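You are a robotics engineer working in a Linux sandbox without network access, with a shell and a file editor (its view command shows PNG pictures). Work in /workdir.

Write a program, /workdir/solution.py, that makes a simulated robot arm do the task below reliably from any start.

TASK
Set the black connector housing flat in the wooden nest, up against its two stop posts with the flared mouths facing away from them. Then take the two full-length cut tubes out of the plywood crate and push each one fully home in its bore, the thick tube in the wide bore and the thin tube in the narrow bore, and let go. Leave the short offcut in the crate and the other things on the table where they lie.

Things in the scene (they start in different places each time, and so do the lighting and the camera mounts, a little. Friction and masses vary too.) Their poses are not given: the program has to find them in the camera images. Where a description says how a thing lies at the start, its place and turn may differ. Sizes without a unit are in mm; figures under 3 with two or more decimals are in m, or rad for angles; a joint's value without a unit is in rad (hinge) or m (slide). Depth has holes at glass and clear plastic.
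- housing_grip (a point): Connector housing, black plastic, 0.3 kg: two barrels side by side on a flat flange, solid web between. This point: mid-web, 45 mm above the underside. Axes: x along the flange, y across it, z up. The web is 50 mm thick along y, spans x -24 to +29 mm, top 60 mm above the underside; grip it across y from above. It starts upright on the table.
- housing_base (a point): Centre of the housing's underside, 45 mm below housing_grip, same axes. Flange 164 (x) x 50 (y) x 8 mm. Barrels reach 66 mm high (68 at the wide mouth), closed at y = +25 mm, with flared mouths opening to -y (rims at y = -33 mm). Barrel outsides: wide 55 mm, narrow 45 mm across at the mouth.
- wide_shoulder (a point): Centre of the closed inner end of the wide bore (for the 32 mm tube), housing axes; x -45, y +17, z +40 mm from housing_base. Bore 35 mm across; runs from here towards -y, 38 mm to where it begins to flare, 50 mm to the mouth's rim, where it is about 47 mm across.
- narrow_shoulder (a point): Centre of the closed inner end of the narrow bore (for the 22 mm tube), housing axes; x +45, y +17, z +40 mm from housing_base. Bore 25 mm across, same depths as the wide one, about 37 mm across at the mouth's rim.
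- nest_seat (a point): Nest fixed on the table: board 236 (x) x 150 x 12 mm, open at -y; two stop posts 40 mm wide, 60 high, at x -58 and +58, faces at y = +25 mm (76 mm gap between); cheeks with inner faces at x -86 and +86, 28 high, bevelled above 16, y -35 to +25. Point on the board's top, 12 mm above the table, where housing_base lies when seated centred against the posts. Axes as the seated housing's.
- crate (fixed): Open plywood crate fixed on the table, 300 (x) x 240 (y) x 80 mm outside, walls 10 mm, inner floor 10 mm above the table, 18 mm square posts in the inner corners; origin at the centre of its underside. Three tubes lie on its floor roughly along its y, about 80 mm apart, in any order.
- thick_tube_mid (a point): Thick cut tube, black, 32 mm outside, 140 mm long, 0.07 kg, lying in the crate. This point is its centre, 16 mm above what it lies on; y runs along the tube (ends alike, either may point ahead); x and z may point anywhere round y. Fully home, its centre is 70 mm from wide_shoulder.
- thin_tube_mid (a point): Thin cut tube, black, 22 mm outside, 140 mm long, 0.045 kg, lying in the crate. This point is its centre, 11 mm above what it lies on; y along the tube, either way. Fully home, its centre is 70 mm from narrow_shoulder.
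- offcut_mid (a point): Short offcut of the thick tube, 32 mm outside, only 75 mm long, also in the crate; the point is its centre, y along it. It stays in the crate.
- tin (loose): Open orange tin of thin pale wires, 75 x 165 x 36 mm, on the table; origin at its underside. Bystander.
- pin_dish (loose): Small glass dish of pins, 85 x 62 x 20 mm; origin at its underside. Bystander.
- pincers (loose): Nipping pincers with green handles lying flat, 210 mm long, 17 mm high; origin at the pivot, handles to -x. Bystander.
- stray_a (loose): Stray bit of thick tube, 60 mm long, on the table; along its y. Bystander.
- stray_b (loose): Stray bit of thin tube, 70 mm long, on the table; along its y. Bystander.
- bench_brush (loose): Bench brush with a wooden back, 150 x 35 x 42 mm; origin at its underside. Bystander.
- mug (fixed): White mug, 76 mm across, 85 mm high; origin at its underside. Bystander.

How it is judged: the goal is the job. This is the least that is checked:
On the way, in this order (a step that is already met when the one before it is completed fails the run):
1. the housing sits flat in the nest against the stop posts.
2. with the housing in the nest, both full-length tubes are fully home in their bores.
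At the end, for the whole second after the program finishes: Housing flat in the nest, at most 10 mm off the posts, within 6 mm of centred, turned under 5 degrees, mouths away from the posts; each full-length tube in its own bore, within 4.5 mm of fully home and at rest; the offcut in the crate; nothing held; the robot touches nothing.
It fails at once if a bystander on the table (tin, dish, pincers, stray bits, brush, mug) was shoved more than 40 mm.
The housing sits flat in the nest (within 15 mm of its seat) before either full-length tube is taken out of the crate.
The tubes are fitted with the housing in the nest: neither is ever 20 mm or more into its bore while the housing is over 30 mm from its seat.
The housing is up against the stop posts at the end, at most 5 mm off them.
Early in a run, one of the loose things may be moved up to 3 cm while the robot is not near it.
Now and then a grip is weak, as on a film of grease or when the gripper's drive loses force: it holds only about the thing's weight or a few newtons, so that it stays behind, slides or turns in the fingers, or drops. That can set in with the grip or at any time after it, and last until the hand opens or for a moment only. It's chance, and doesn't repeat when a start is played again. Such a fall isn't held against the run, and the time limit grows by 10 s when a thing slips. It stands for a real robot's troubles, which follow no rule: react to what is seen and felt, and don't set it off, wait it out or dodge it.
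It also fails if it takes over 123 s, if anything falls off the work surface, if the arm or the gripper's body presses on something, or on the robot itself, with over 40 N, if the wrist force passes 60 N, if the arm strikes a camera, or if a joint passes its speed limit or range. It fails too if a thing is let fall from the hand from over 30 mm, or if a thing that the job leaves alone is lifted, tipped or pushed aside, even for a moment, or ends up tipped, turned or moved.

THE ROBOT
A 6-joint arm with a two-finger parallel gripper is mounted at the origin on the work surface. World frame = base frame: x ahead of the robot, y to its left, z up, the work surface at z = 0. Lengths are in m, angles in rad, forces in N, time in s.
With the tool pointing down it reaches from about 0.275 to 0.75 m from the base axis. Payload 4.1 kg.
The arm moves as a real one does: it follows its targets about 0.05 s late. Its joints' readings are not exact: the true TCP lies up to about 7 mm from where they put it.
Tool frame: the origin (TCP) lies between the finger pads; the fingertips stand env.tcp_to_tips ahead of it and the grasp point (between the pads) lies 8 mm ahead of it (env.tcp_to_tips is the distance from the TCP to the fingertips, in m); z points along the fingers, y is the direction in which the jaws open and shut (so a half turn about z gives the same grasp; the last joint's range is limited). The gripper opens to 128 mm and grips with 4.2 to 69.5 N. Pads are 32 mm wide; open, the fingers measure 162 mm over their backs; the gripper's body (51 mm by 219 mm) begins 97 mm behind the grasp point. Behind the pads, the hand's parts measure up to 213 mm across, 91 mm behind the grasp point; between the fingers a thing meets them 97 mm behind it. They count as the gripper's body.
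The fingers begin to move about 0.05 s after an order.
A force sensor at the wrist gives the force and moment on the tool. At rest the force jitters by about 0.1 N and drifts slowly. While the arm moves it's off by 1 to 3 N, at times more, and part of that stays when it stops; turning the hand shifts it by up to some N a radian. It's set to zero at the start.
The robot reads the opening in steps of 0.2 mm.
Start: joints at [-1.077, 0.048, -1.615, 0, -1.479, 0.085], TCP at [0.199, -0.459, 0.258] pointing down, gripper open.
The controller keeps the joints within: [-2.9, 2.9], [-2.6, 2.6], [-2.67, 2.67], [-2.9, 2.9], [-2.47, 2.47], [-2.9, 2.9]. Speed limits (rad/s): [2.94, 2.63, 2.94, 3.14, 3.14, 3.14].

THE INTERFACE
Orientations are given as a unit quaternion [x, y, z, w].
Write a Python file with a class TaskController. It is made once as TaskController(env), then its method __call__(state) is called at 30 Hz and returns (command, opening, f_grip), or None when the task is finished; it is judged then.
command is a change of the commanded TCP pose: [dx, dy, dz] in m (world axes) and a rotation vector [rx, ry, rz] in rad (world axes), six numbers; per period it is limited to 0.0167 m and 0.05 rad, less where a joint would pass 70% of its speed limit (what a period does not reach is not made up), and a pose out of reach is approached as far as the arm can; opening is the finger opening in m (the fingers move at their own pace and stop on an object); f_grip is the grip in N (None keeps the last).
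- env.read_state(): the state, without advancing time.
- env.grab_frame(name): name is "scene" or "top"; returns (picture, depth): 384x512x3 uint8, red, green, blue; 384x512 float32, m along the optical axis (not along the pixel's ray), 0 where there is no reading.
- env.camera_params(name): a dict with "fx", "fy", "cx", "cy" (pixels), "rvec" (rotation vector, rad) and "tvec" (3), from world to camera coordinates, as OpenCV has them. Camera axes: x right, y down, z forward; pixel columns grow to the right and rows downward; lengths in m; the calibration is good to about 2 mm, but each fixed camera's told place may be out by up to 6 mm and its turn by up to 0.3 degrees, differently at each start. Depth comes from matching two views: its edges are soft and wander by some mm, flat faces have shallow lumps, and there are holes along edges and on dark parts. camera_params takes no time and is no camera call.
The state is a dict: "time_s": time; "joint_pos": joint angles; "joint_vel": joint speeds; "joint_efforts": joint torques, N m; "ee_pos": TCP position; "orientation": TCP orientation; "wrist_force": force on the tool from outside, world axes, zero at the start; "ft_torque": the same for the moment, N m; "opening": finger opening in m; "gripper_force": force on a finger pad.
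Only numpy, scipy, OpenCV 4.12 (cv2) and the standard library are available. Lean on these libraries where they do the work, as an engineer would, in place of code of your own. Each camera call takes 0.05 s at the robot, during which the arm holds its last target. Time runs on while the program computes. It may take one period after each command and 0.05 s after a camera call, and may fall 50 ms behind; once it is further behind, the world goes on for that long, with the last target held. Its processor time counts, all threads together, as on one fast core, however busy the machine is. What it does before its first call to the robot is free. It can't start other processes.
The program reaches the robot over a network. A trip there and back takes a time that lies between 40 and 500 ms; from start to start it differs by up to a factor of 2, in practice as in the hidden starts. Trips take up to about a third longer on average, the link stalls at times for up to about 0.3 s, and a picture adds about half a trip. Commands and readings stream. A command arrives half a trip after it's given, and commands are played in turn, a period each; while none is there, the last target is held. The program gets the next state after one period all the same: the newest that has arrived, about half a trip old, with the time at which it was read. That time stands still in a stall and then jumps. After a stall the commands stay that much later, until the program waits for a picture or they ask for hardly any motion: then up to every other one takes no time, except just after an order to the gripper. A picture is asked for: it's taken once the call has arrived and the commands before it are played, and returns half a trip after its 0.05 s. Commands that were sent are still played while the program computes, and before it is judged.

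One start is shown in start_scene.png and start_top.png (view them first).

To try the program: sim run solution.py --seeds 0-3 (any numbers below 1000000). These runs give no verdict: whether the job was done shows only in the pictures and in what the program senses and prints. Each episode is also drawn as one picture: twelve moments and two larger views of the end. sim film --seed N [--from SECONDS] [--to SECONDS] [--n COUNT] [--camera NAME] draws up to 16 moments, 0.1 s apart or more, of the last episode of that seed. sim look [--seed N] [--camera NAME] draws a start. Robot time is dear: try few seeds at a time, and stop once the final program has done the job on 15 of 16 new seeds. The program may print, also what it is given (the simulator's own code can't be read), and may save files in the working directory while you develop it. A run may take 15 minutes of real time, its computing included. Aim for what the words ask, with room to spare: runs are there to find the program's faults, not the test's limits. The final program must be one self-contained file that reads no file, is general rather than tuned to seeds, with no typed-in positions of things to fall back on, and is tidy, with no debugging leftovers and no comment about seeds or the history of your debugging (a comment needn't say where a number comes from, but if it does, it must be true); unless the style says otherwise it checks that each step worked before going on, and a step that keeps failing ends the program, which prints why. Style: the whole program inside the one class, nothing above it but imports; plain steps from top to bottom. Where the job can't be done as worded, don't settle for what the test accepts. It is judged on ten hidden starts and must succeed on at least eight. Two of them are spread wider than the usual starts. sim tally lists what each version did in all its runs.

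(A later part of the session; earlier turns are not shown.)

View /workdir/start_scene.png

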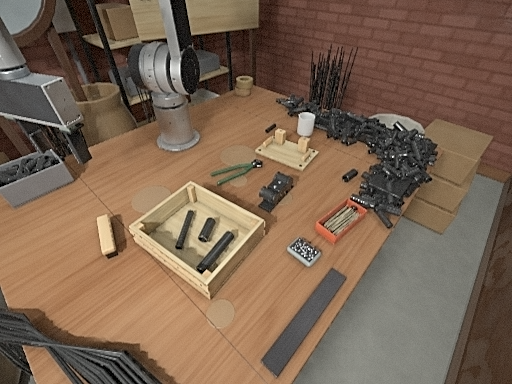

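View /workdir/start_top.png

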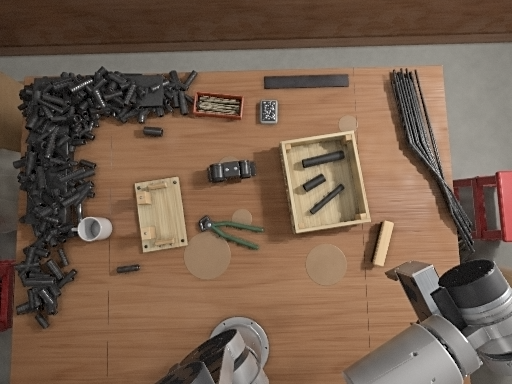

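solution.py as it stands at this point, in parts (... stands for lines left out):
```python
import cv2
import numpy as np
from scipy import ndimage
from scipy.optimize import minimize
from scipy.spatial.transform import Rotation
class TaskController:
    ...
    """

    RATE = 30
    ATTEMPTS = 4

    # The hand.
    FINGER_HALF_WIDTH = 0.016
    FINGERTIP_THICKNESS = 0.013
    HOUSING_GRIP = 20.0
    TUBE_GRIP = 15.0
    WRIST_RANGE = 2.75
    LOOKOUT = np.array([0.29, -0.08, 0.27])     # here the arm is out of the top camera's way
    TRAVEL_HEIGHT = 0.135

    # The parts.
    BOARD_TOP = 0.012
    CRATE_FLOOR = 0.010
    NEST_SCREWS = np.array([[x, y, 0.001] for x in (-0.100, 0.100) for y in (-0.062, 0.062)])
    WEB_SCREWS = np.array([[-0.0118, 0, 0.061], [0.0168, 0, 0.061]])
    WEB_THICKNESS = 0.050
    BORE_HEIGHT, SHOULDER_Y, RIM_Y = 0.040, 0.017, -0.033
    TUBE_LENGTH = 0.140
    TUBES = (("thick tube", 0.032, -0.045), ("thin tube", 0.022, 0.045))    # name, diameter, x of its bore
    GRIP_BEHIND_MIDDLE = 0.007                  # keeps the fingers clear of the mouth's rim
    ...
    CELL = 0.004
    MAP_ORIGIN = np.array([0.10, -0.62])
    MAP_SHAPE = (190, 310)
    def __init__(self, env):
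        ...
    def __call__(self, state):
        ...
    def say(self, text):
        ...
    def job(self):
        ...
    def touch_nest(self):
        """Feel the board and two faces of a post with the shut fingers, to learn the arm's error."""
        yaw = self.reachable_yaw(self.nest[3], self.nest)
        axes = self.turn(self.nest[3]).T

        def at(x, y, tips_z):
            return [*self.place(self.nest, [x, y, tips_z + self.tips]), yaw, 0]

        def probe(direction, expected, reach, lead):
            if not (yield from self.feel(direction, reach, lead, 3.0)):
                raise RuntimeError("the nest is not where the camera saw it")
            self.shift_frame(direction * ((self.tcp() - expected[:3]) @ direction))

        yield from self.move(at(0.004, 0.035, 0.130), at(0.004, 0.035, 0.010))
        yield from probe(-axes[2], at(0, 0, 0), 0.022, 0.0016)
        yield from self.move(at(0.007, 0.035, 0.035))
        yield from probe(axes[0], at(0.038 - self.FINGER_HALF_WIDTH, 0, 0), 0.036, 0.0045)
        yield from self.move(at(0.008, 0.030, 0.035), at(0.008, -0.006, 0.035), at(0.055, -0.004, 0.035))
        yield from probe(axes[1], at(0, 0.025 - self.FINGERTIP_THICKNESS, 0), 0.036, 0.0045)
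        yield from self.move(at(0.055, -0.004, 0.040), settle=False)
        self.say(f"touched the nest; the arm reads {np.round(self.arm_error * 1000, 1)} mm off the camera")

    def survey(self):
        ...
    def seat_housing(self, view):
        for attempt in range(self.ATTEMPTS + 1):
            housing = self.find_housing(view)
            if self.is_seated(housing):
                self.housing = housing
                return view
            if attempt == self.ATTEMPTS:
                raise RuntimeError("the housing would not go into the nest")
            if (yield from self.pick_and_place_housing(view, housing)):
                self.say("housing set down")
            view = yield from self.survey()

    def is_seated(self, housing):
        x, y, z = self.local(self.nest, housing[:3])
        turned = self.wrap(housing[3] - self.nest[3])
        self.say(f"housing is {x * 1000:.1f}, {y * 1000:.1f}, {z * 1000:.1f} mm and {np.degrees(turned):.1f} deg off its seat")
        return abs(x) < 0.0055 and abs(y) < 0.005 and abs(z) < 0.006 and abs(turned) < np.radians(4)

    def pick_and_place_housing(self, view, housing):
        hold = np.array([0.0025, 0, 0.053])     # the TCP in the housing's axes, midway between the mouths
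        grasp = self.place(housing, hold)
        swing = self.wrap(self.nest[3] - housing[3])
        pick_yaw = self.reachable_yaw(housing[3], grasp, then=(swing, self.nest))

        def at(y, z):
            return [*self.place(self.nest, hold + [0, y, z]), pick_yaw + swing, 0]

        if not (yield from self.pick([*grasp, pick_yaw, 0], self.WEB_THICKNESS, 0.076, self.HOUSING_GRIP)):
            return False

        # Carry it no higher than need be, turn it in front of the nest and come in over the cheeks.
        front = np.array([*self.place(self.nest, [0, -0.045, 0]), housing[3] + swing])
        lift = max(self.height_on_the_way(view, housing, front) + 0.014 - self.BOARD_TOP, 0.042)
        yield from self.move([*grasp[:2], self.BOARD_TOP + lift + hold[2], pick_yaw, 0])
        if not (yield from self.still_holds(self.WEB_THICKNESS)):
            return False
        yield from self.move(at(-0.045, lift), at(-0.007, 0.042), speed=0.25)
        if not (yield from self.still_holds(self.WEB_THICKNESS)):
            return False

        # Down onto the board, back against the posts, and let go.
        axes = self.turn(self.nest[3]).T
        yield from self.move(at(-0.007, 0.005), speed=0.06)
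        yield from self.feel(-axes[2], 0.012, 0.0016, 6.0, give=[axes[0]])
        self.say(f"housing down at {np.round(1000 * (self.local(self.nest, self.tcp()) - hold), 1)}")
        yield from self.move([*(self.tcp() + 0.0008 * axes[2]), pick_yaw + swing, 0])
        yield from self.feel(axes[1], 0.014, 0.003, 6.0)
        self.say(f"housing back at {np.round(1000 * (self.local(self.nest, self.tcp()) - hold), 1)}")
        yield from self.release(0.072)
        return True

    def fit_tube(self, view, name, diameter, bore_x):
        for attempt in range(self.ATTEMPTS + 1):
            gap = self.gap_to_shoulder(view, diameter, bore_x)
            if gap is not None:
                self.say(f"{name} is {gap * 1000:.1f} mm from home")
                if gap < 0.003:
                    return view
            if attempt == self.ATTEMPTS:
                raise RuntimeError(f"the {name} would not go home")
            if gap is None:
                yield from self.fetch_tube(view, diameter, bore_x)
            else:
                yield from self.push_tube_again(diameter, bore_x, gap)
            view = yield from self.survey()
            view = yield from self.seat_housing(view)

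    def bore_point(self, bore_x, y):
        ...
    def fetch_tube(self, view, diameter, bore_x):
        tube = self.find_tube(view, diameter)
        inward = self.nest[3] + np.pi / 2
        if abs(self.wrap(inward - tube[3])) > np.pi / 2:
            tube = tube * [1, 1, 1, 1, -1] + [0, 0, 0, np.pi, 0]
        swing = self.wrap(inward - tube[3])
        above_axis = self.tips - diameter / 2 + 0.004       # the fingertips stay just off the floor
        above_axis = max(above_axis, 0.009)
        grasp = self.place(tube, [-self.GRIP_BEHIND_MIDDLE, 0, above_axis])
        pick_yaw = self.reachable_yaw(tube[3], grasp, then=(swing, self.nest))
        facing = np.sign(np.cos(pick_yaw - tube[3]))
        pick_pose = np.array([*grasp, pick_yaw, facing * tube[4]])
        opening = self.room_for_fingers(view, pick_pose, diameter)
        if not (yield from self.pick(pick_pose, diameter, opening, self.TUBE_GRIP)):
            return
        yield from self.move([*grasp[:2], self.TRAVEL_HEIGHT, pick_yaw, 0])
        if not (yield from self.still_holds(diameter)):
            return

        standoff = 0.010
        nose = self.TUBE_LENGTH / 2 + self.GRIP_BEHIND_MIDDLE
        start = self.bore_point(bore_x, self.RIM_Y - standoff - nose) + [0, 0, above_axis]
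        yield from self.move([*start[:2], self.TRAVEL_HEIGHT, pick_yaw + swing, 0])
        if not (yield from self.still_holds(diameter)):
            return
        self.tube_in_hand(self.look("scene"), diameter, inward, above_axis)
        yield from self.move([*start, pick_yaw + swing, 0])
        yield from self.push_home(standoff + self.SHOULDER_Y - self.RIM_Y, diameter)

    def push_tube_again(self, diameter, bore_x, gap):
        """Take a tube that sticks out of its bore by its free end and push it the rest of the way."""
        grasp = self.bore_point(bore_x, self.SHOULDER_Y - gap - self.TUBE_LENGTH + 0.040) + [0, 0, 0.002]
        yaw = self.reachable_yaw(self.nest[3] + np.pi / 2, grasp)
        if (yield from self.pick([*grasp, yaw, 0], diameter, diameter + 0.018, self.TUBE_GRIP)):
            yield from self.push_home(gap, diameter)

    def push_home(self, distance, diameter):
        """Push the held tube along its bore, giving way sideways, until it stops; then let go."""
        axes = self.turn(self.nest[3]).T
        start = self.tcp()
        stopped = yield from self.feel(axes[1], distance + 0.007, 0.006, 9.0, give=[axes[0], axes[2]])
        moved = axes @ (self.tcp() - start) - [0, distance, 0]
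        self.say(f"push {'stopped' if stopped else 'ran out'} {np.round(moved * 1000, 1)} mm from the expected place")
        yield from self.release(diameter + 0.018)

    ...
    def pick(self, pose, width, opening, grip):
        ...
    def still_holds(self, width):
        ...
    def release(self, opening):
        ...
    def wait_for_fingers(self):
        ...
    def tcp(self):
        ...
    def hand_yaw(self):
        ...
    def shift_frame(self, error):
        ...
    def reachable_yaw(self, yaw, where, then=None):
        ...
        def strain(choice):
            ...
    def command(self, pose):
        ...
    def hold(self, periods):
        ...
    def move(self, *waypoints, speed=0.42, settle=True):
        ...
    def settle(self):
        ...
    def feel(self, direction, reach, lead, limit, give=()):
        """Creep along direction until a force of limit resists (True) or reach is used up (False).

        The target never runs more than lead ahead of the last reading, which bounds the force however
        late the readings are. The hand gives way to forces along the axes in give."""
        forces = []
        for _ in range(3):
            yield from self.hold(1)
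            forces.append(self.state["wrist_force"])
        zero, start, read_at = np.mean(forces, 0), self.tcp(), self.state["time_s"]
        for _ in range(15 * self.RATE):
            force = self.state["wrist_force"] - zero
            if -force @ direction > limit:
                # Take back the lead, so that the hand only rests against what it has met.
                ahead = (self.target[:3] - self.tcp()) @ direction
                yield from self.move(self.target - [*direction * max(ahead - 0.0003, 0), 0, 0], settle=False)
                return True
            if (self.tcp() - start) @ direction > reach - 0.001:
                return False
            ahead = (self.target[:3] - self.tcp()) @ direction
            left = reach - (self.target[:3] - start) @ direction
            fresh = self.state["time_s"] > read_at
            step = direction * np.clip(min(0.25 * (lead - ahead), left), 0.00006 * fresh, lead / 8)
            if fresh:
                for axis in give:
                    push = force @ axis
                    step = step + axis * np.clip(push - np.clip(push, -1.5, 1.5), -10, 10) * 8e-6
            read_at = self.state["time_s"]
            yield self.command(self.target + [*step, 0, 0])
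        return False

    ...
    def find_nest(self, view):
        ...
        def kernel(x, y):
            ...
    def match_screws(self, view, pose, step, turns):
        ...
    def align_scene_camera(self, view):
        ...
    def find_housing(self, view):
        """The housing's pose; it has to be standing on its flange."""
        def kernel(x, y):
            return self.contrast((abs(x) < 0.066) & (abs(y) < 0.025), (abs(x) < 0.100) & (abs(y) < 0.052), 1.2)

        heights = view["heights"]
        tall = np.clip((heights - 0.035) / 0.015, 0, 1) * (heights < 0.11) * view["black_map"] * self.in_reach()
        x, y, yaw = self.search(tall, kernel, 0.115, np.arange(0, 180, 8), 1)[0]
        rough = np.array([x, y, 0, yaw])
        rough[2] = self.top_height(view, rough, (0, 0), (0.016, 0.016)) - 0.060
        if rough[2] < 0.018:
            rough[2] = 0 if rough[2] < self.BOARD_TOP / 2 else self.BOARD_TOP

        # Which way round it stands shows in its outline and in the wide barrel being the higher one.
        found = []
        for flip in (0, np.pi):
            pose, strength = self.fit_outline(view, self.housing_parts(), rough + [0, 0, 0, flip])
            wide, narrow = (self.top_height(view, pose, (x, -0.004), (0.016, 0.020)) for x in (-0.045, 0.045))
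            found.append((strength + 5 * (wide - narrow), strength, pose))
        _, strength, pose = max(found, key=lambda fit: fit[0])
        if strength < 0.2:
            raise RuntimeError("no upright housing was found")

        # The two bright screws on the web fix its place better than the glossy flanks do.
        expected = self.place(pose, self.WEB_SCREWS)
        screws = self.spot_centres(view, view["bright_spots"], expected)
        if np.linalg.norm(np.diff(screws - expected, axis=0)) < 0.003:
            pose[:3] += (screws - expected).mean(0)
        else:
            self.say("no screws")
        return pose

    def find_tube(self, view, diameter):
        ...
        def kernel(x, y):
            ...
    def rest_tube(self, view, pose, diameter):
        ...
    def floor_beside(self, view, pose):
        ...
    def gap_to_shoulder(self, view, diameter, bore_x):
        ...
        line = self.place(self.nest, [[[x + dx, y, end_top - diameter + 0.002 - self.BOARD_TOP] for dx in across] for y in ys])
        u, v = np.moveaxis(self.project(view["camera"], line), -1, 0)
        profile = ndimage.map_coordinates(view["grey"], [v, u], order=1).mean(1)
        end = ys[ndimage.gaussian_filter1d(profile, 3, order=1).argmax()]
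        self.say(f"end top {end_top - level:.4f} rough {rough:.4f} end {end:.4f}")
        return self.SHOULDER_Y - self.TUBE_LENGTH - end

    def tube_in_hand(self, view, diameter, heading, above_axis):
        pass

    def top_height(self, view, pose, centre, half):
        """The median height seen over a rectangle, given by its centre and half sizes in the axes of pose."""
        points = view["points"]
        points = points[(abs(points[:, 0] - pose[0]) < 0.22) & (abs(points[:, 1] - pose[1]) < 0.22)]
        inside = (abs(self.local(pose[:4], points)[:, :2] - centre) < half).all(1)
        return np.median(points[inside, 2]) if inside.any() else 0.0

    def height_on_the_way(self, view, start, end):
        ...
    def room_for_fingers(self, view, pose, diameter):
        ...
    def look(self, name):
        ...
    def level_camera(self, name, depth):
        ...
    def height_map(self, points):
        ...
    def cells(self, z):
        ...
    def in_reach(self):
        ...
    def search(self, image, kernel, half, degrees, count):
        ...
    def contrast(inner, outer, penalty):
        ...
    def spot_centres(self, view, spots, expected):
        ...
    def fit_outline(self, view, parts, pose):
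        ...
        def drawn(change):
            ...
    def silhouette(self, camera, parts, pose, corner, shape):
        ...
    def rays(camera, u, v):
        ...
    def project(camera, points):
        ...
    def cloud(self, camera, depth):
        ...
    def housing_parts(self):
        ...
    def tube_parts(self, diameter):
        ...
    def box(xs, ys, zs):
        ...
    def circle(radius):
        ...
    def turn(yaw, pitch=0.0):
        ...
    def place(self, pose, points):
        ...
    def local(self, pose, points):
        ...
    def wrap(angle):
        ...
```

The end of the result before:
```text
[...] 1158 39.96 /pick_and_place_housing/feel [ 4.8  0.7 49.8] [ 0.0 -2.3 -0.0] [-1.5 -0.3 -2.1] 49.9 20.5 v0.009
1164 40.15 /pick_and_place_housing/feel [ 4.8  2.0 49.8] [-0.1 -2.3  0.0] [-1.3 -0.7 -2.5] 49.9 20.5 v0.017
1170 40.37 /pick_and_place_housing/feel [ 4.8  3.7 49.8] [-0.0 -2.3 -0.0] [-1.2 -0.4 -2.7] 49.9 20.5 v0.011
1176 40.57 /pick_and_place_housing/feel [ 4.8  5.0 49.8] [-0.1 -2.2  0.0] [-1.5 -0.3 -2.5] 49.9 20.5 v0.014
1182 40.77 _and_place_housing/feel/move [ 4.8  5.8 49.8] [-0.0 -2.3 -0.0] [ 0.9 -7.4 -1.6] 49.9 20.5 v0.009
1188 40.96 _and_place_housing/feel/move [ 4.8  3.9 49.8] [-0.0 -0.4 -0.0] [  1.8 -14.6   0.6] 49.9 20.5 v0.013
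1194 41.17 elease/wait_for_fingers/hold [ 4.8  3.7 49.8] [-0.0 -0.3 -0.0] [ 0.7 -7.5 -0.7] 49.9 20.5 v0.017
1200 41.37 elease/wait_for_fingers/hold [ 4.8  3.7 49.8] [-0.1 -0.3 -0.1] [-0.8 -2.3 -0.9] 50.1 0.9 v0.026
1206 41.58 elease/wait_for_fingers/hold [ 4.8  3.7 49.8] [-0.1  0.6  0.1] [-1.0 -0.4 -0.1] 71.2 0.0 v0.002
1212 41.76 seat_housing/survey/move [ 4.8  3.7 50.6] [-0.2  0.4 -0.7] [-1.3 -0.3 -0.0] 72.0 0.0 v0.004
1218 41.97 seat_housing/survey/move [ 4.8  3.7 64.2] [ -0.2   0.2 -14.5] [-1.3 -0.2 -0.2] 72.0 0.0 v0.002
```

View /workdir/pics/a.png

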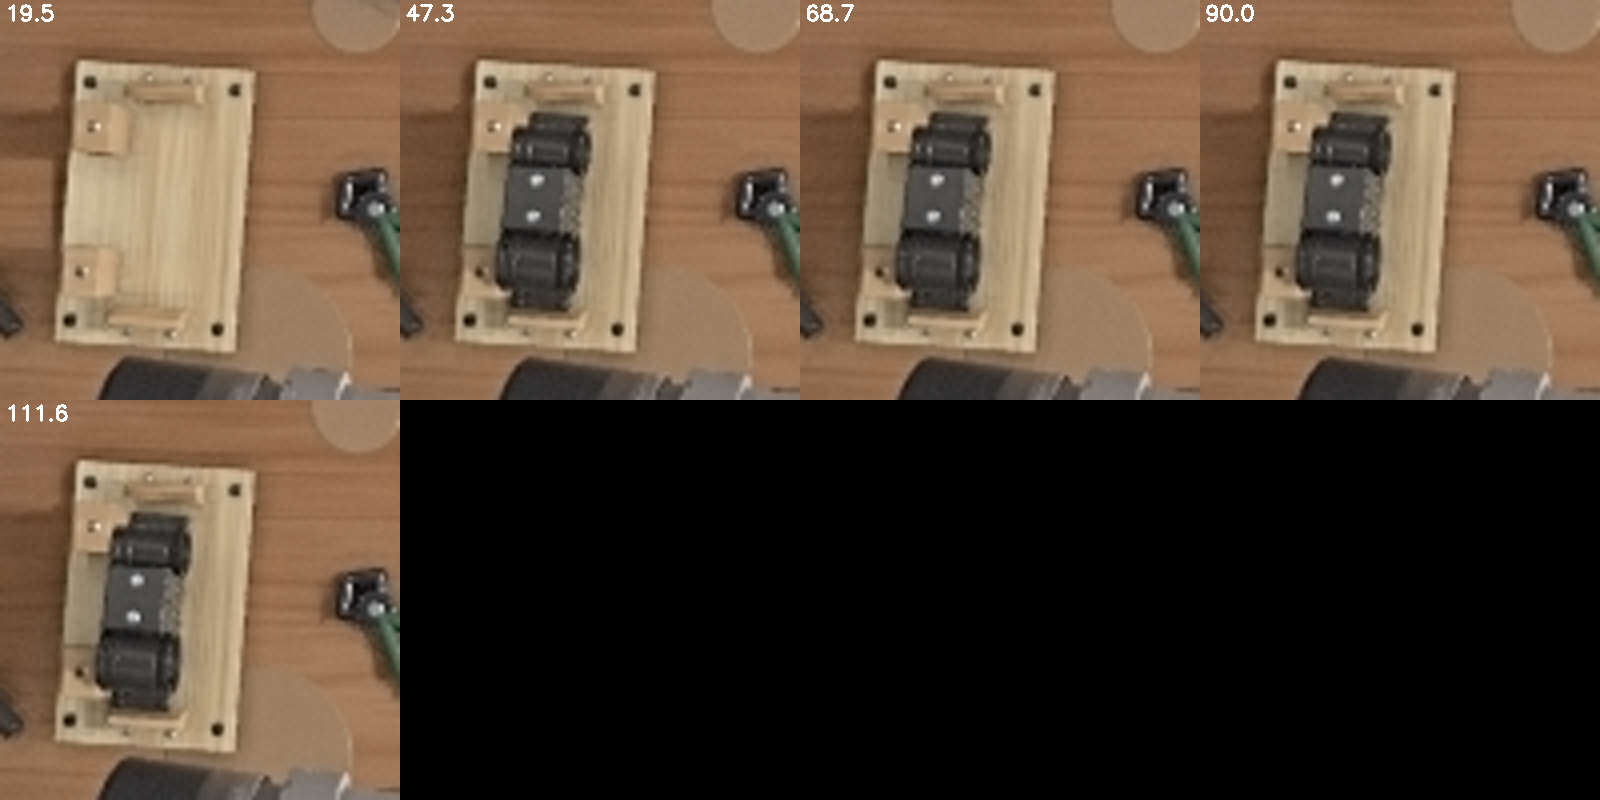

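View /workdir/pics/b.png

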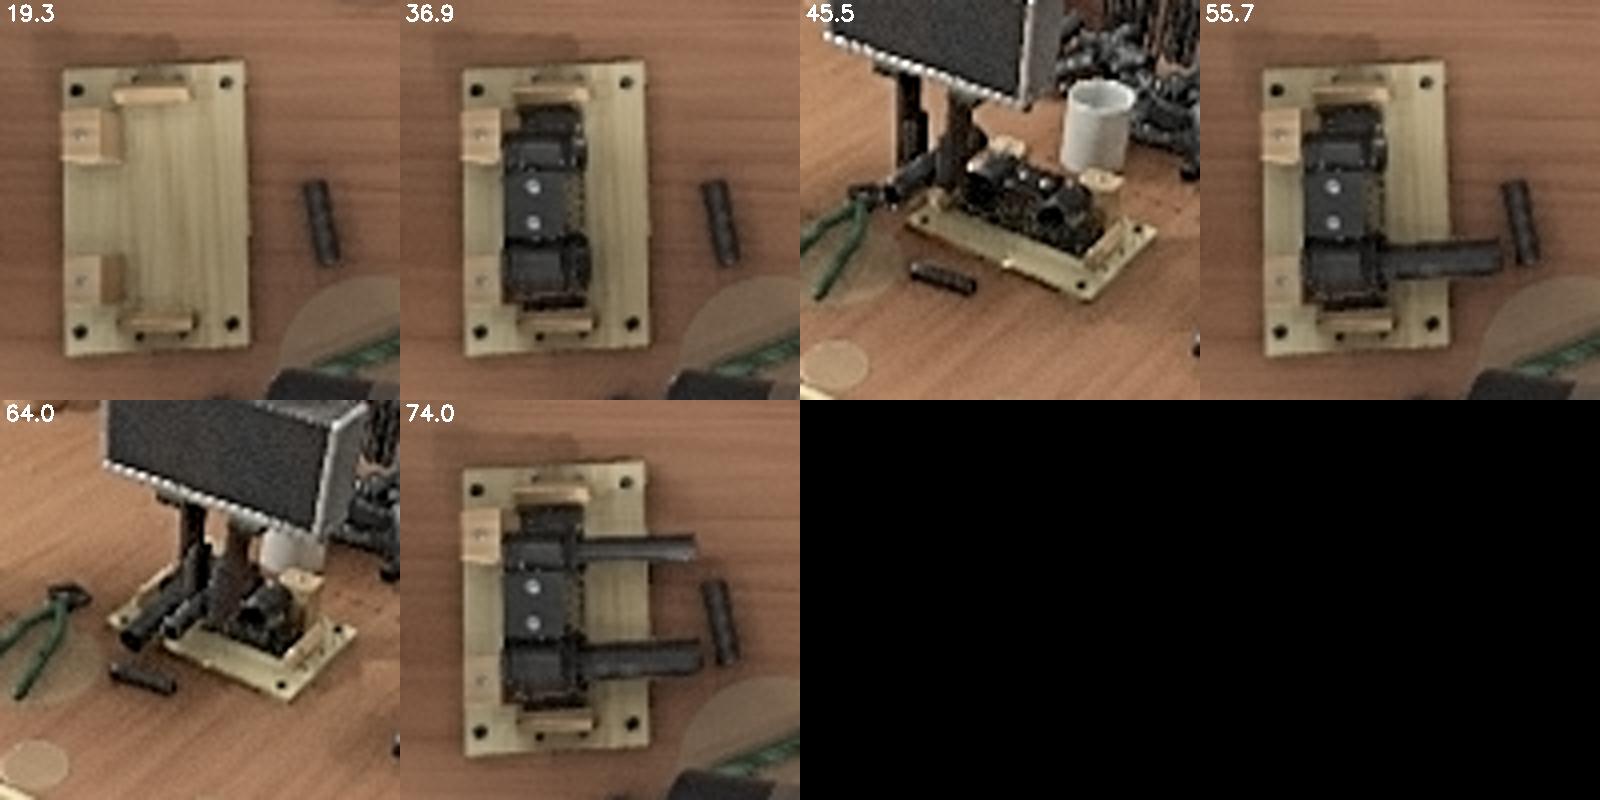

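```bash
cd /workdir; cat > rp.py <<'E'
import pickle,numpy as np,sys,cv2
from solution import TaskController as T
np.set_printoptions(precision=4,suppress=True,linewidth=200)
class Env:
    tcp_to_tips=.019
    def __init__(s,d):s.d=d;s.i=0
    def grab_frame(s,n):return s.d['frames'][s.i][1]
    def camera_params(s,n):return s.d['params'][n]
def load(key):
    d=pickle.load(open('data/run_%s.pkl'%key,'rb'));c=T(Env(d));c.state=d['frames'][0][2]
    c.nest=c.find_nest(c.look('top'));c.env.i=1;c.align_scene_camera(c.look('scene'))
    return c,d
def view(c,d,i):
    c.env.i=i;n,f,c.state,c.target,c.arm_error=d['frames'][i];return c.look(n)
E
cat > t3.py <<'E'
from rp import *
c,d=load(sys.argv[1]);ims=[]
for i,f in enumerate(d['frames']):
    if f[0]=='top': print(f[2]['joint_pos'])
    if i>1 and f[0]=='scene':
        v=view(c,d,i);q=c.local(np.r_[c.tcp(),c.nest[3]+np.pi/2],v['points'])*1e3
        im=np.zeros((900,750,3),'u1')
        for x,y,z in q[(abs(q)<[120,40,80]).all(1)]:
            col=(0,255,0) if abs(y)<18 else (0,0,255)
            cv2.circle(im,(int(375+3*x),int(250-3*z)),2,col,-1)
            if -40<z<15:cv2.circle(im,(int(375+3*x),int(700-3*y)),2,col,-1)
        cv2.line(im,(0,250),(750,250),(255,255,255));cv2.line(im,(0,700),(750,700),(255,255,255));cv2.line(im,(375,0),(375,900),(255,255,255));ims.append(im)
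cv2.imwrite('pics/a.png',np.hstack(ims))
E
python3 t3.py 98096
```

View /workdir/pics/a.png

```text
[-1.0771  0.0482 -1.6145  0.0001 -1.4789  0.0849]
[-0.1282 -0.5179 -2.0523 -0.0002 -1.6081 -0.13  ]
[-0.1281 -0.5185 -2.0522  0.     -1.6081 -0.13  ]
[-0.1299 -0.5187 -2.0523 -0.     -1.6081 -0.1301]
[-0.1298 -0.5186 -2.0523  0.0001 -1.6081 -0.1301]
```

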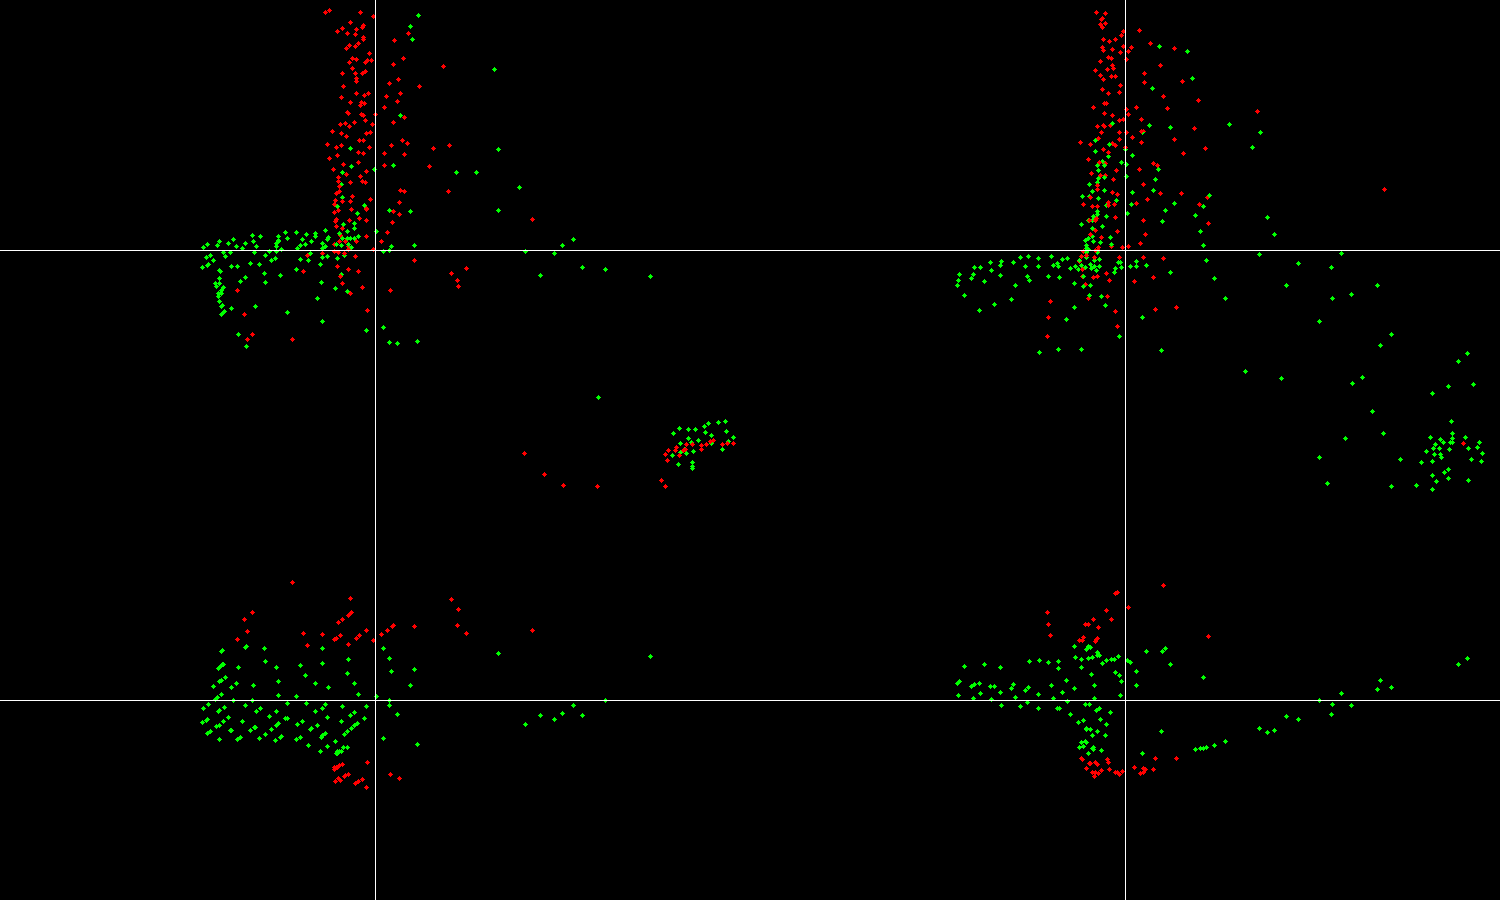

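```bash
cd /workdir; python3 - <<'E'
s=open('solution.py').read()
def rep(a,b):
    global s
    assert s.count(a)==1,a
    s=s.replace(a,b)
def between(a,b,new):
    global s
    i=s.index(a);j=s.index(b,i);s=s[:i]+new+s[j:]
rep("FINGERTIP_THICKNESS = 0.013","FINGER_THICKNESS = 0.017");s=s.replace("FINGERTIP_THICKNESS","FINGER_THICKNESS")
rep("HOUSING_GRIP = 20.0","HOUSING_GRIP = 17.0")
rep("[0.29, -0.08, 0.27])    ","[0.285, 0.03, 0.28])    ")
rep("at(0.008, -0.006, 0.035), at(0.055, -0.004, 0.035))","at(0.008, -0.006, 0.035), at(0.055, -0.005, 0.035))")
rep("0.025 - self.FINGER_THICKNESS, 0), 0.036","0.025 - self.FINGER_THICKNESS, 0), 0.032")
rep("at(0.007, 0.035, 0.035))","at(0.008, 0.035, 0.035))")
between("        swing = self.wrap(self.nest[3] - housing[3])","    def fit_tube",'''        swing = self.wrap(self.nest[3] - housing[3])
        pick_yaw = self.reachable_yaw(housing[3], grasp, then=(swing, self.nest))
        pick_pose = [*grasp, pick_yaw, housing[4] * np.cos(pick_yaw - housing[3])]

        def at(y, z):
            return [*self.place(self.nest, hold + [0, y, z]), pick_yaw + swing, 0]

        if not (yield from self.pick(pick_pose, self.WEB_THICKNESS, 0.076, self.HOUSING_GRIP)):
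            return

        # Carry it no higher than need be, turn it in front of the nest and come in over the cheeks.
        front = [*self.place(self.nest, [0, -0.045, 0]), housing[3] + swing]
        lift = max(self.height_on_the_way(view, housing[:4], front) + 0.014 - self.BOARD_TOP, 0.042)
        yield from self.move([*grasp[:2], self.BOARD_TOP + lift + hold[2], pick_yaw, 0])
        if not (yield from self.still_holds(self.WEB_THICKNESS)):
            return
        yield from self.move(at(-0.045, lift), at(-0.006, 0.040), at(-0.006, 0.029), speed=0.25)
        if not (yield from self.still_holds(self.WEB_THICKNESS)):
            return

        # Down onto the board; a sideways force on the way is a cheek's bevel, which tells where to go.
        across, inward, up = self.turn(self.nest[3]).T
        for _ in range(4):
            height = self.local(self.nest, self.tcp())[2] - hold[2]
            force = yield from self.feel(-up, height + 0.008, 0.004, 3.0)
            height = self.local(self.nest, self.tcp())[2] - hold[2]
            self.say(f"housing down at {np.round(1000 * (self.local(self.nest, self.tcp()) - hold), 1)} {force}")
            if force is None or height < 0.007 or abs(force @ across) < 0.2 * force @ up:
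                break
            yield from self.move(self.target + [*(0.0045 * np.sign(force @ across) * across + 0.002 * up), 0, 0])

        # Ease it off the board, slide it back against the posts and let go.
        yield from self.move(self.target + [*(0.0012 * up), 0, 0])
        yield from self.feel(inward, 0.013, 0.003, 6.0)
        self.say(f"housing back at {np.round(1000 * (self.local(self.nest, self.tcp()) - hold), 1)}")
        yield from self.release(0.072)

''')
rep('''            if (yield from self.pick_and_place_housing(view, housing)):
                self.say("housing set down")
''','''            yield from self.pick_and_place_housing(view, housing)
''')
rep("if not (yield from self.feel(direction, reach, lead, 3.0)):","if (yield from self.feel(direction, reach, lead, 3.0)) is None:")
rep("{'stopped' if stopped else 'ran out'}","{stopped}")
rep("until a force of limit resists (True) or reach is used up (False).","until a force of limit resists and return that force; None if reach is used up.")
rep('''                yield from self.move(self.target - [*direction * max(ahead - 0.0003, 0), 0, 0], settle=False)
                return True
            if (self.tcp() - start) @ direction > reach - 0.001:
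                return False''','''                yield from self.move(self.target - [*direction * max(ahead - 0.0003, 0), 0, 0], settle=False)
                return force
            if (self.tcp() - start) @ direction > reach - 0.001:
                return None''')
rep('''            yield self.command(self.target + [*step, 0, 0])
        return False''','''            yield self.command(self.target + [*step, 0, 0])
        return None''')
between("        rough = np.array([x, y, 0, yaw])","        # Which way round",'''        rough = np.array([x, y, 0, yaw, 0])
        raised = self.top_height(view, rough, (0, 0), (0.016, 0.016)) - 0.060
        rough[2] = 0 if raised < self.BOARD_TOP / 2 else self.BOARD_TOP

''')
between("            found.append((strength + 5 *","        # The two bright",'''            found.append((strength + 4 * np.clip(wide - narrow, -0.007, 0.007), strength, pose, wide - narrow))
        _, strength, pose, step = max(found, key=lambda fit: fit[0])
        self.say(f"raised {raised:.4f} step {step:.4f} {[round(float(f[1]), 2) for f in found]}")
        if strength < 0.2:
            raise RuntimeError("no upright housing was found")
        if raised > self.BOARD_TOP + 0.005:     # one end rests on a cheek
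            pose[2], pose[4] = raised, np.sign(step - 0.005) * np.arctan2(raised - self.BOARD_TOP, 0.082)

''')
rep("rough + [0, 0, 0, flip])","rough + [0, 0, 0, flip, 0])")
rep("abs(z) < 0.006","abs(z) < 0.004")
between("        standoff = 0.010","    def push_tube_again",'''        # Show the tube side-on to the scene camera, to see whether it has turned in the fingers.
        standoff = 0.009
        nose = self.bore_point(bore_x, self.RIM_Y - standoff)
        over = self.bore_point(bore_x, self.RIM_Y - 0.090)
        sight = over - self.cameras["scene"]["centre"]
        side_on = self.wrap(2 * (np.arctan2(sight[1], sight[0]) + np.pi / 2 - inward)) / 2
        side_on = np.clip(side_on, -0.6, 0.6)
        yield from self.move([*over[:2], self.TRAVEL_HEIGHT, pick_yaw + swing + side_on, 0])
        if not (yield from self.still_holds(diameter)):
            return
        pitch = self.pitch_in_hand(self.look("scene"), diameter, inward + side_on, above_axis)
        if abs(pitch) > np.radians(25):
            self.say("the tube has turned in the fingers; laying it down again")
            yield from self.lay_down(pick_pose, facing * pitch, opening)
            return

        # Tilt the hand so that the tube is level, line it up before the mouth and push.
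        behind = self.TUBE_LENGTH / 2 + self.GRIP_BEHIND_MIDDLE
        start = self.place([*nose, inward], [-behind, 0, 0]) + self.turn(inward, -pitch)[:, 2] * above_axis
        hand = [pick_yaw + swing, -facing * pitch]
        yield from self.move([*start[:2], 0.110, *hand], [*start, *hand])
        if (yield from self.still_holds(diameter)):
            yield from self.push_home(standoff + self.SHOULDER_Y - self.RIM_Y, diameter)

    def lay_down(self, pose, pitch, opening):
        """Put a tube that hangs at pitch back where it was picked at pose; the floor turns it level."""
        tilt = np.clip(-pitch, -0.3, 0.3)
        hanging = (self.TUBE_LENGTH / 2 + 0.010) * abs(np.sin(pitch + tilt)) + 0.015
        yield from self.move([*self.target[:2], 0.190, *self.target[3:]], [*pose[:2], 0.190, pose[3], tilt],
                             [*pose[:2], pose[2] + hanging, pose[3], tilt])
        yield from self.feel(np.array([0, 0, -1.0]), hanging - 0.008, 0.010, 14.0)
        yield from self.release(opening)

''')
between("    def tube_in_hand","    def top_height",'''    def pitch_in_hand(self, view, diameter, heading, above_axis):
        """How far the held tube has tipped from level, nose down being positive; 0 if too little to tell."""
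        points = self.local([*(self.tcp() - [0, 0, above_axis]), heading], view["points"])
        near = (np.hypot(points[:, 0], points[:, 2]) < 0.085) & (abs(points[:, 1]) < diameter / 2 + 0.006)
        fingers = (abs(points[:, 0]) < 0.024) & (points[:, 2] > -0.020)
        x, y, z = points[near & ~fingers].T
        pitches, drops = np.meshgrid(np.radians(np.arange(-90, 90, 1.0)), np.arange(-0.008, 0.010, 0.001))
        off_axis = np.hypot(y, (x * np.sin(pitches[..., None]) + z * np.cos(pitches[..., None]) + drops[..., None]))
        support = np.exp(-0.5 * ((off_axis - diameter / 2) / 0.003) ** 2).sum(2)
        pitch = pitches.flat[support.argmax()]
        self.say(f"in hand {np.degrees(pitch):.0f} deg drop {drops.flat[support.argmax()]:.3f} support {support.max():.0f} of {len(x)}")
        return pitch if abs(pitch) > np.radians(4) else 0.0

''')
open('solution.py','w').write(s)
E
cat solution.py devtail.py > dev.py; sim run dev.py --seeds 2-5
```

```text
seed 2: ran (91.03 s, 1.74 s of it while the program computed)
  peaks (forces smoothed over 0.04 s; joint_speed as a share of its limit): {'wrist_N': 24.54, 'joint_speed': 0.56}
  printed:
     16.4 s: touched the nest; the arm reads [1.7 4.8 2.1] mm off the camera
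     19.2 s: raised -0.0031 step 0.0057 [0.42, 0.49]
     19.2 s: housing is 235.1, -166.0, -12.0 mm and -114.2 deg off its seat
     23.6 s: gripped 49.9 mm with 16.9 N
     24.7 s: it slipped out of the fingers
     28.3 s: raised -0.0034 step 0.0056 [0.43, 0.51]
     28.3 s: housing is 234.5, -168.9, -12.0 mm and -113.4 deg off its seat
     33.0 s: gripped 49.9 mm with 17.0 N
     41.9 s: housing down at [ 0.4 -6.  -1. ] [-5.56258348 -0.40346962 25.0665178 ]
     43.7 s: housing back at [ 0.  -0.5  0.9]
     49.7 s: raised 0.0118 step 0.0074 [0.43, 0.56]
     49.7 s: housing is -3.0, -1.6, -0.0 mm and 0.3 deg off its seat
     49.7 s: tube at [ 0.437 -0.35   0.026  1.352  0.   ], [np.float64(0.08), np.float64(0.57), np.float64(0.13)]
     55.0 s: gripped 31.6 mm with 15.0 N
     58.5 s: in hand 2 deg drop 0.004 support 86 of 162
     66.0 s: push [ 0.26828292 -9.97252957 -0.54305407] [-0.6  4.2 -1.1] mm from the expected place
     69.6 s: raised 0.0106 step 0.0062 [0.39, 0.53]
     69.6 s: housing is -3.0, -1.6, -0.0 mm and 0.9 deg off its seat
     69.6 s: end top -0.0059 rough -0.1230 end -0.1210
     69.6 s: thick tube is -2.0 mm from home
     69.6 s: tube at [ 0.518 -0.357  0.021  1.37   0.   ], [np.float64(0.6), np.float64(0.59), np.float64(0.53)]
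     75.0 s: gripped 21.7 mm with 15.0 N
     78.5 s: in hand 0 deg drop 0.005 support 56 of 106
     85.3 s: push [ 1.34548516 -9.34047156 -0.09087067] [1.1 3.8 1.7] mm from the expected place
     88.9 s: raised 0.0109 step 0.0049 [0.37, 0.5]
     88.9 s: housing is -3.0, -1.6, -0.0 mm and 0.4 deg off its seat
     88.9 s: end top -0.0132 rough -0.1230 end -0.1205
     88.9 s: thin tube is -2.5 mm from home
     88.9 s: done
    KEY 54951
seed 3: ran (82.99 s, 1.59 s of it while the program computed)
  peaks (forces smoothed over 0.04 s; joint_speed as a share of its limit): {'wrist_N': 25.43, 'joint_speed': 0.56}
  printed:
     17.4 s: touched the nest; the arm reads [1.8 1.8 2.9] mm off the camera
     20.5 s: raised -0.0026 step 0.0070 [0.33, 0.41]
     20.5 s: housing is 30.7, -186.0, -12.0 mm and -9.7 deg off its seat
     25.0 s: gripped 49.9 mm with 17.0 N
     32.6 s: housing down at [ 0.1 -6.1  1. ] [-1.54331464 -1.28197178 12.98888161]
     34.8 s: housing back at [-0.1 -0.4  1.8]
     38.5 s: raised 0.0103 step 0.0051 [0.43, 0.56]
     38.5 s: housing is 0.2, -2.3, -0.0 mm and 0.0 deg off its seat
     38.5 s: tube at [ 0.497 -0.327  0.026  1.44   0.   ], [np.float64(0.13), np.float64(0.59), np.float64(0.19)]
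     44.0 s: gripped 31.6 mm with 15.0 N
     48.0 s: in hand 2 deg drop 0.005 support 83 of 151
     56.0 s: push [ 0.22539573 -9.85932339  0.1009066 ] [-0.4  2.7 -1.3] mm from the expected place
     59.6 s: raised 0.0090 step 0.0054 [0.4, 0.54]
     59.6 s: housing is 0.1, -2.3, -0.0 mm and 0.5 deg off its seat
     59.6 s: end top -0.0113 rough -0.1210 end -0.1230
     59.6 s: thick tube is 0.0 mm from home
     59.6 s: tube at [ 0.571 -0.35   0.021  1.191  0.   ], [np.float64(0.57), np.float64(0.15), np.float64(0.55)]
     65.1 s: gripped 21.7 mm with 15.0 N
     69.2 s: in hand 1 deg drop 0.007 support 55 of 87
     77.0 s: push [-0.29200262 -9.59002937  0.30991064] [-0.4  2.4 -1.2] mm from the expected place
     80.8 s: raised 0.0102 step 0.0072 [0.37, 0.51]
     80.8 s: housing is 0.1, -2.2, -0.0 mm and 0.1 deg off its seat
     80.8 s: end top -0.0148 rough -0.1210 end -0.1230
     80.8 s: thin tube is 0.0 mm from home
     80.8 s: done
    KEY 94206
seed 4: ran (87.53 s, 1.69 s of it while the program computed)
  peaks (forces smoothed over 0.04 s; joint_speed as a share of its limit): {'wrist_N': 22.13, 'joint_speed': 0.55}
  printed:
     17.8 s: touched the nest; the arm reads [2.6 4.5 2.7] mm off the camera
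     20.8 s: raised -0.0009 step 0.0067 [0.39, 0.42]
     20.8 s: housing is 48.8, -211.6, -12.0 mm and -124.7 deg off its seat
     25.5 s: gripped 49.9 mm with 17.0 N
     35.0 s: housing down at [-0.2 -6.1  0.9] [-0.56634552  0.33085751  3.17676411]
     37.0 s: housing back at [ 0.1 -0.7  2.5]
     43.0 s: raised 0.0131 step 0.0022 [0.57, 0.45]
     43.0 s: housing is -2.1, -1.6, -0.0 mm and 0.4 deg off its seat
     43.0 s: tube at [ 0.439 -0.166  0.026  1.378  0.   ], [np.float64(0.14), np.float64(0.58), np.float64(0.18)]
     48.4 s: gripped 31.6 mm with 15.0 N
     51.9 s: in hand -1 deg drop 0.007 support 71 of 144
     60.9 s: push [ 2.22613155 -9.92583476  2.00784752] [-0.5  3.9 -0.9] mm from the expected place
     64.7 s: raised 0.0127 step 0.0076 [0.52, 0.4]
     64.7 s: housing is -2.1, -1.5, -0.0 mm and 0.5 deg off its seat
     64.7 s: end top -0.0115 rough -0.1210 end -0.1235
     64.7 s: thick tube is 0.5 mm from home
     64.7 s: tube at [ 0.595 -0.177  0.021  1.457  0.   ], [np.float64(0.6), np.float64(0.51), np.float64(0.17)]
     70.0 s: gripped 21.7 mm with 15.0 N
     73.4 s: in hand 0 deg drop 0.008 support 52 of 91
     81.3 s: push [ 1.16433874 -9.7734137   0.5866519 ] [1.1 3.7 1.8] mm from the expected place
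     85.2 s: raised 0.0130 step 0.0053 [0.49, 0.37]
     85.2 s: housing is -2.2, -1.5, -0.0 mm and 0.3 deg off its seat
     85.2 s: tube at [ 0.514  0.557  0.037  1.635 -0.236], [np.float64(0.12), np.float64(0.06), np.float64(0.03)]
     85.2 s: giving up: the 22 mm tube was not found
    KEY 76009
seed 5: ran (86.68 s, 1.59 s of it while the program computed)
  peaks (forces smoothed over 0.04 s; joint_speed as a share of its limit): {'wrist_N': 23.26, 'joint_speed': 0.55}
  printed:
     18.8 s: touched the nest; the arm reads [0.8 4.6 2.8] mm off the camera
     21.9 s: raised 0.0007 step 0.0059 [0.31, 0.35]
     21.9 s: housing is -10.9, -136.4, -12.0 mm and -10.0 deg off its seat
     26.6 s: gripped 49.9 mm with 17.0 N
     34.5 s: housing down at [-0.1 -6.1  0.9] [-4.62748888  0.33955412 14.64266132]
     36.7 s: housing back at [ 0.1 -0.7  1.9]
     40.5 s: raised 0.0112 step 0.0034 [0.55, 0.44]
     40.5 s: housing is 0.3, -1.8, -0.0 mm and -0.1 deg off its seat
     40.5 s: tube at [ 0.566 -0.13   0.026  1.409  0.   ], [np.float64(0.14), np.float64(0.55), np.float64(0.18)]
     45.8 s: gripped 31.6 mm with 15.0 N
     49.0 s: in hand 1 deg drop 0.003 support 112 of 186
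     58.3 s: push [ 3.35934216 -9.75108815  0.832879  ] [-0.2  0.5 -0.8] mm from the expected place
     62.3 s: raised 0.0121 step 0.0070 [0.51, 0.4]
     62.3 s: housing is 0.3, -1.7, -0.0 mm and 0.4 deg off its seat
     62.3 s: end top -0.0119 rough -0.1230 end -0.1220
     62.3 s: thick tube is -1.0 mm from home
     62.3 s: tube at [ 0.483 -0.137  0.021  1.448  0.   ], [np.float64(0.52), np.float64(0.1), np.float64(0.52)]
     67.7 s: gripped 21.7 mm with 15.0 N
     71.3 s: in hand 1 deg drop 0.006 support 60 of 96
     80.2 s: push [ 2.1500338  -9.03733277  1.45740426] [1.6 3.5 2.4] mm from the expected place
     84.3 s: raised 0.0106 step 0.0048 [0.49, 0.39]
     84.3 s: housing is 0.4, -1.5, -0.0 mm and -0.3 deg off its seat
     84.3 s: tube at [ 0.202  0.602  0.031  0.169 -0.22 ], [np.float64(0.11), np.float64(0.08), np.float64(0.12)]
     84.3 s: giving up: the 22 mm tube was not found
    KEY 87275
seed 2 drawn, picture: /workdir/pics/film_18_2.png
seed 3 drawn, picture: /workdir/pics/film_18_3.png
seed 4 drawn, picture: /workdir/pics/film_18_4.png
seed 5 drawn, picture: /workdir/pics/film_18_5.png
4 run
```

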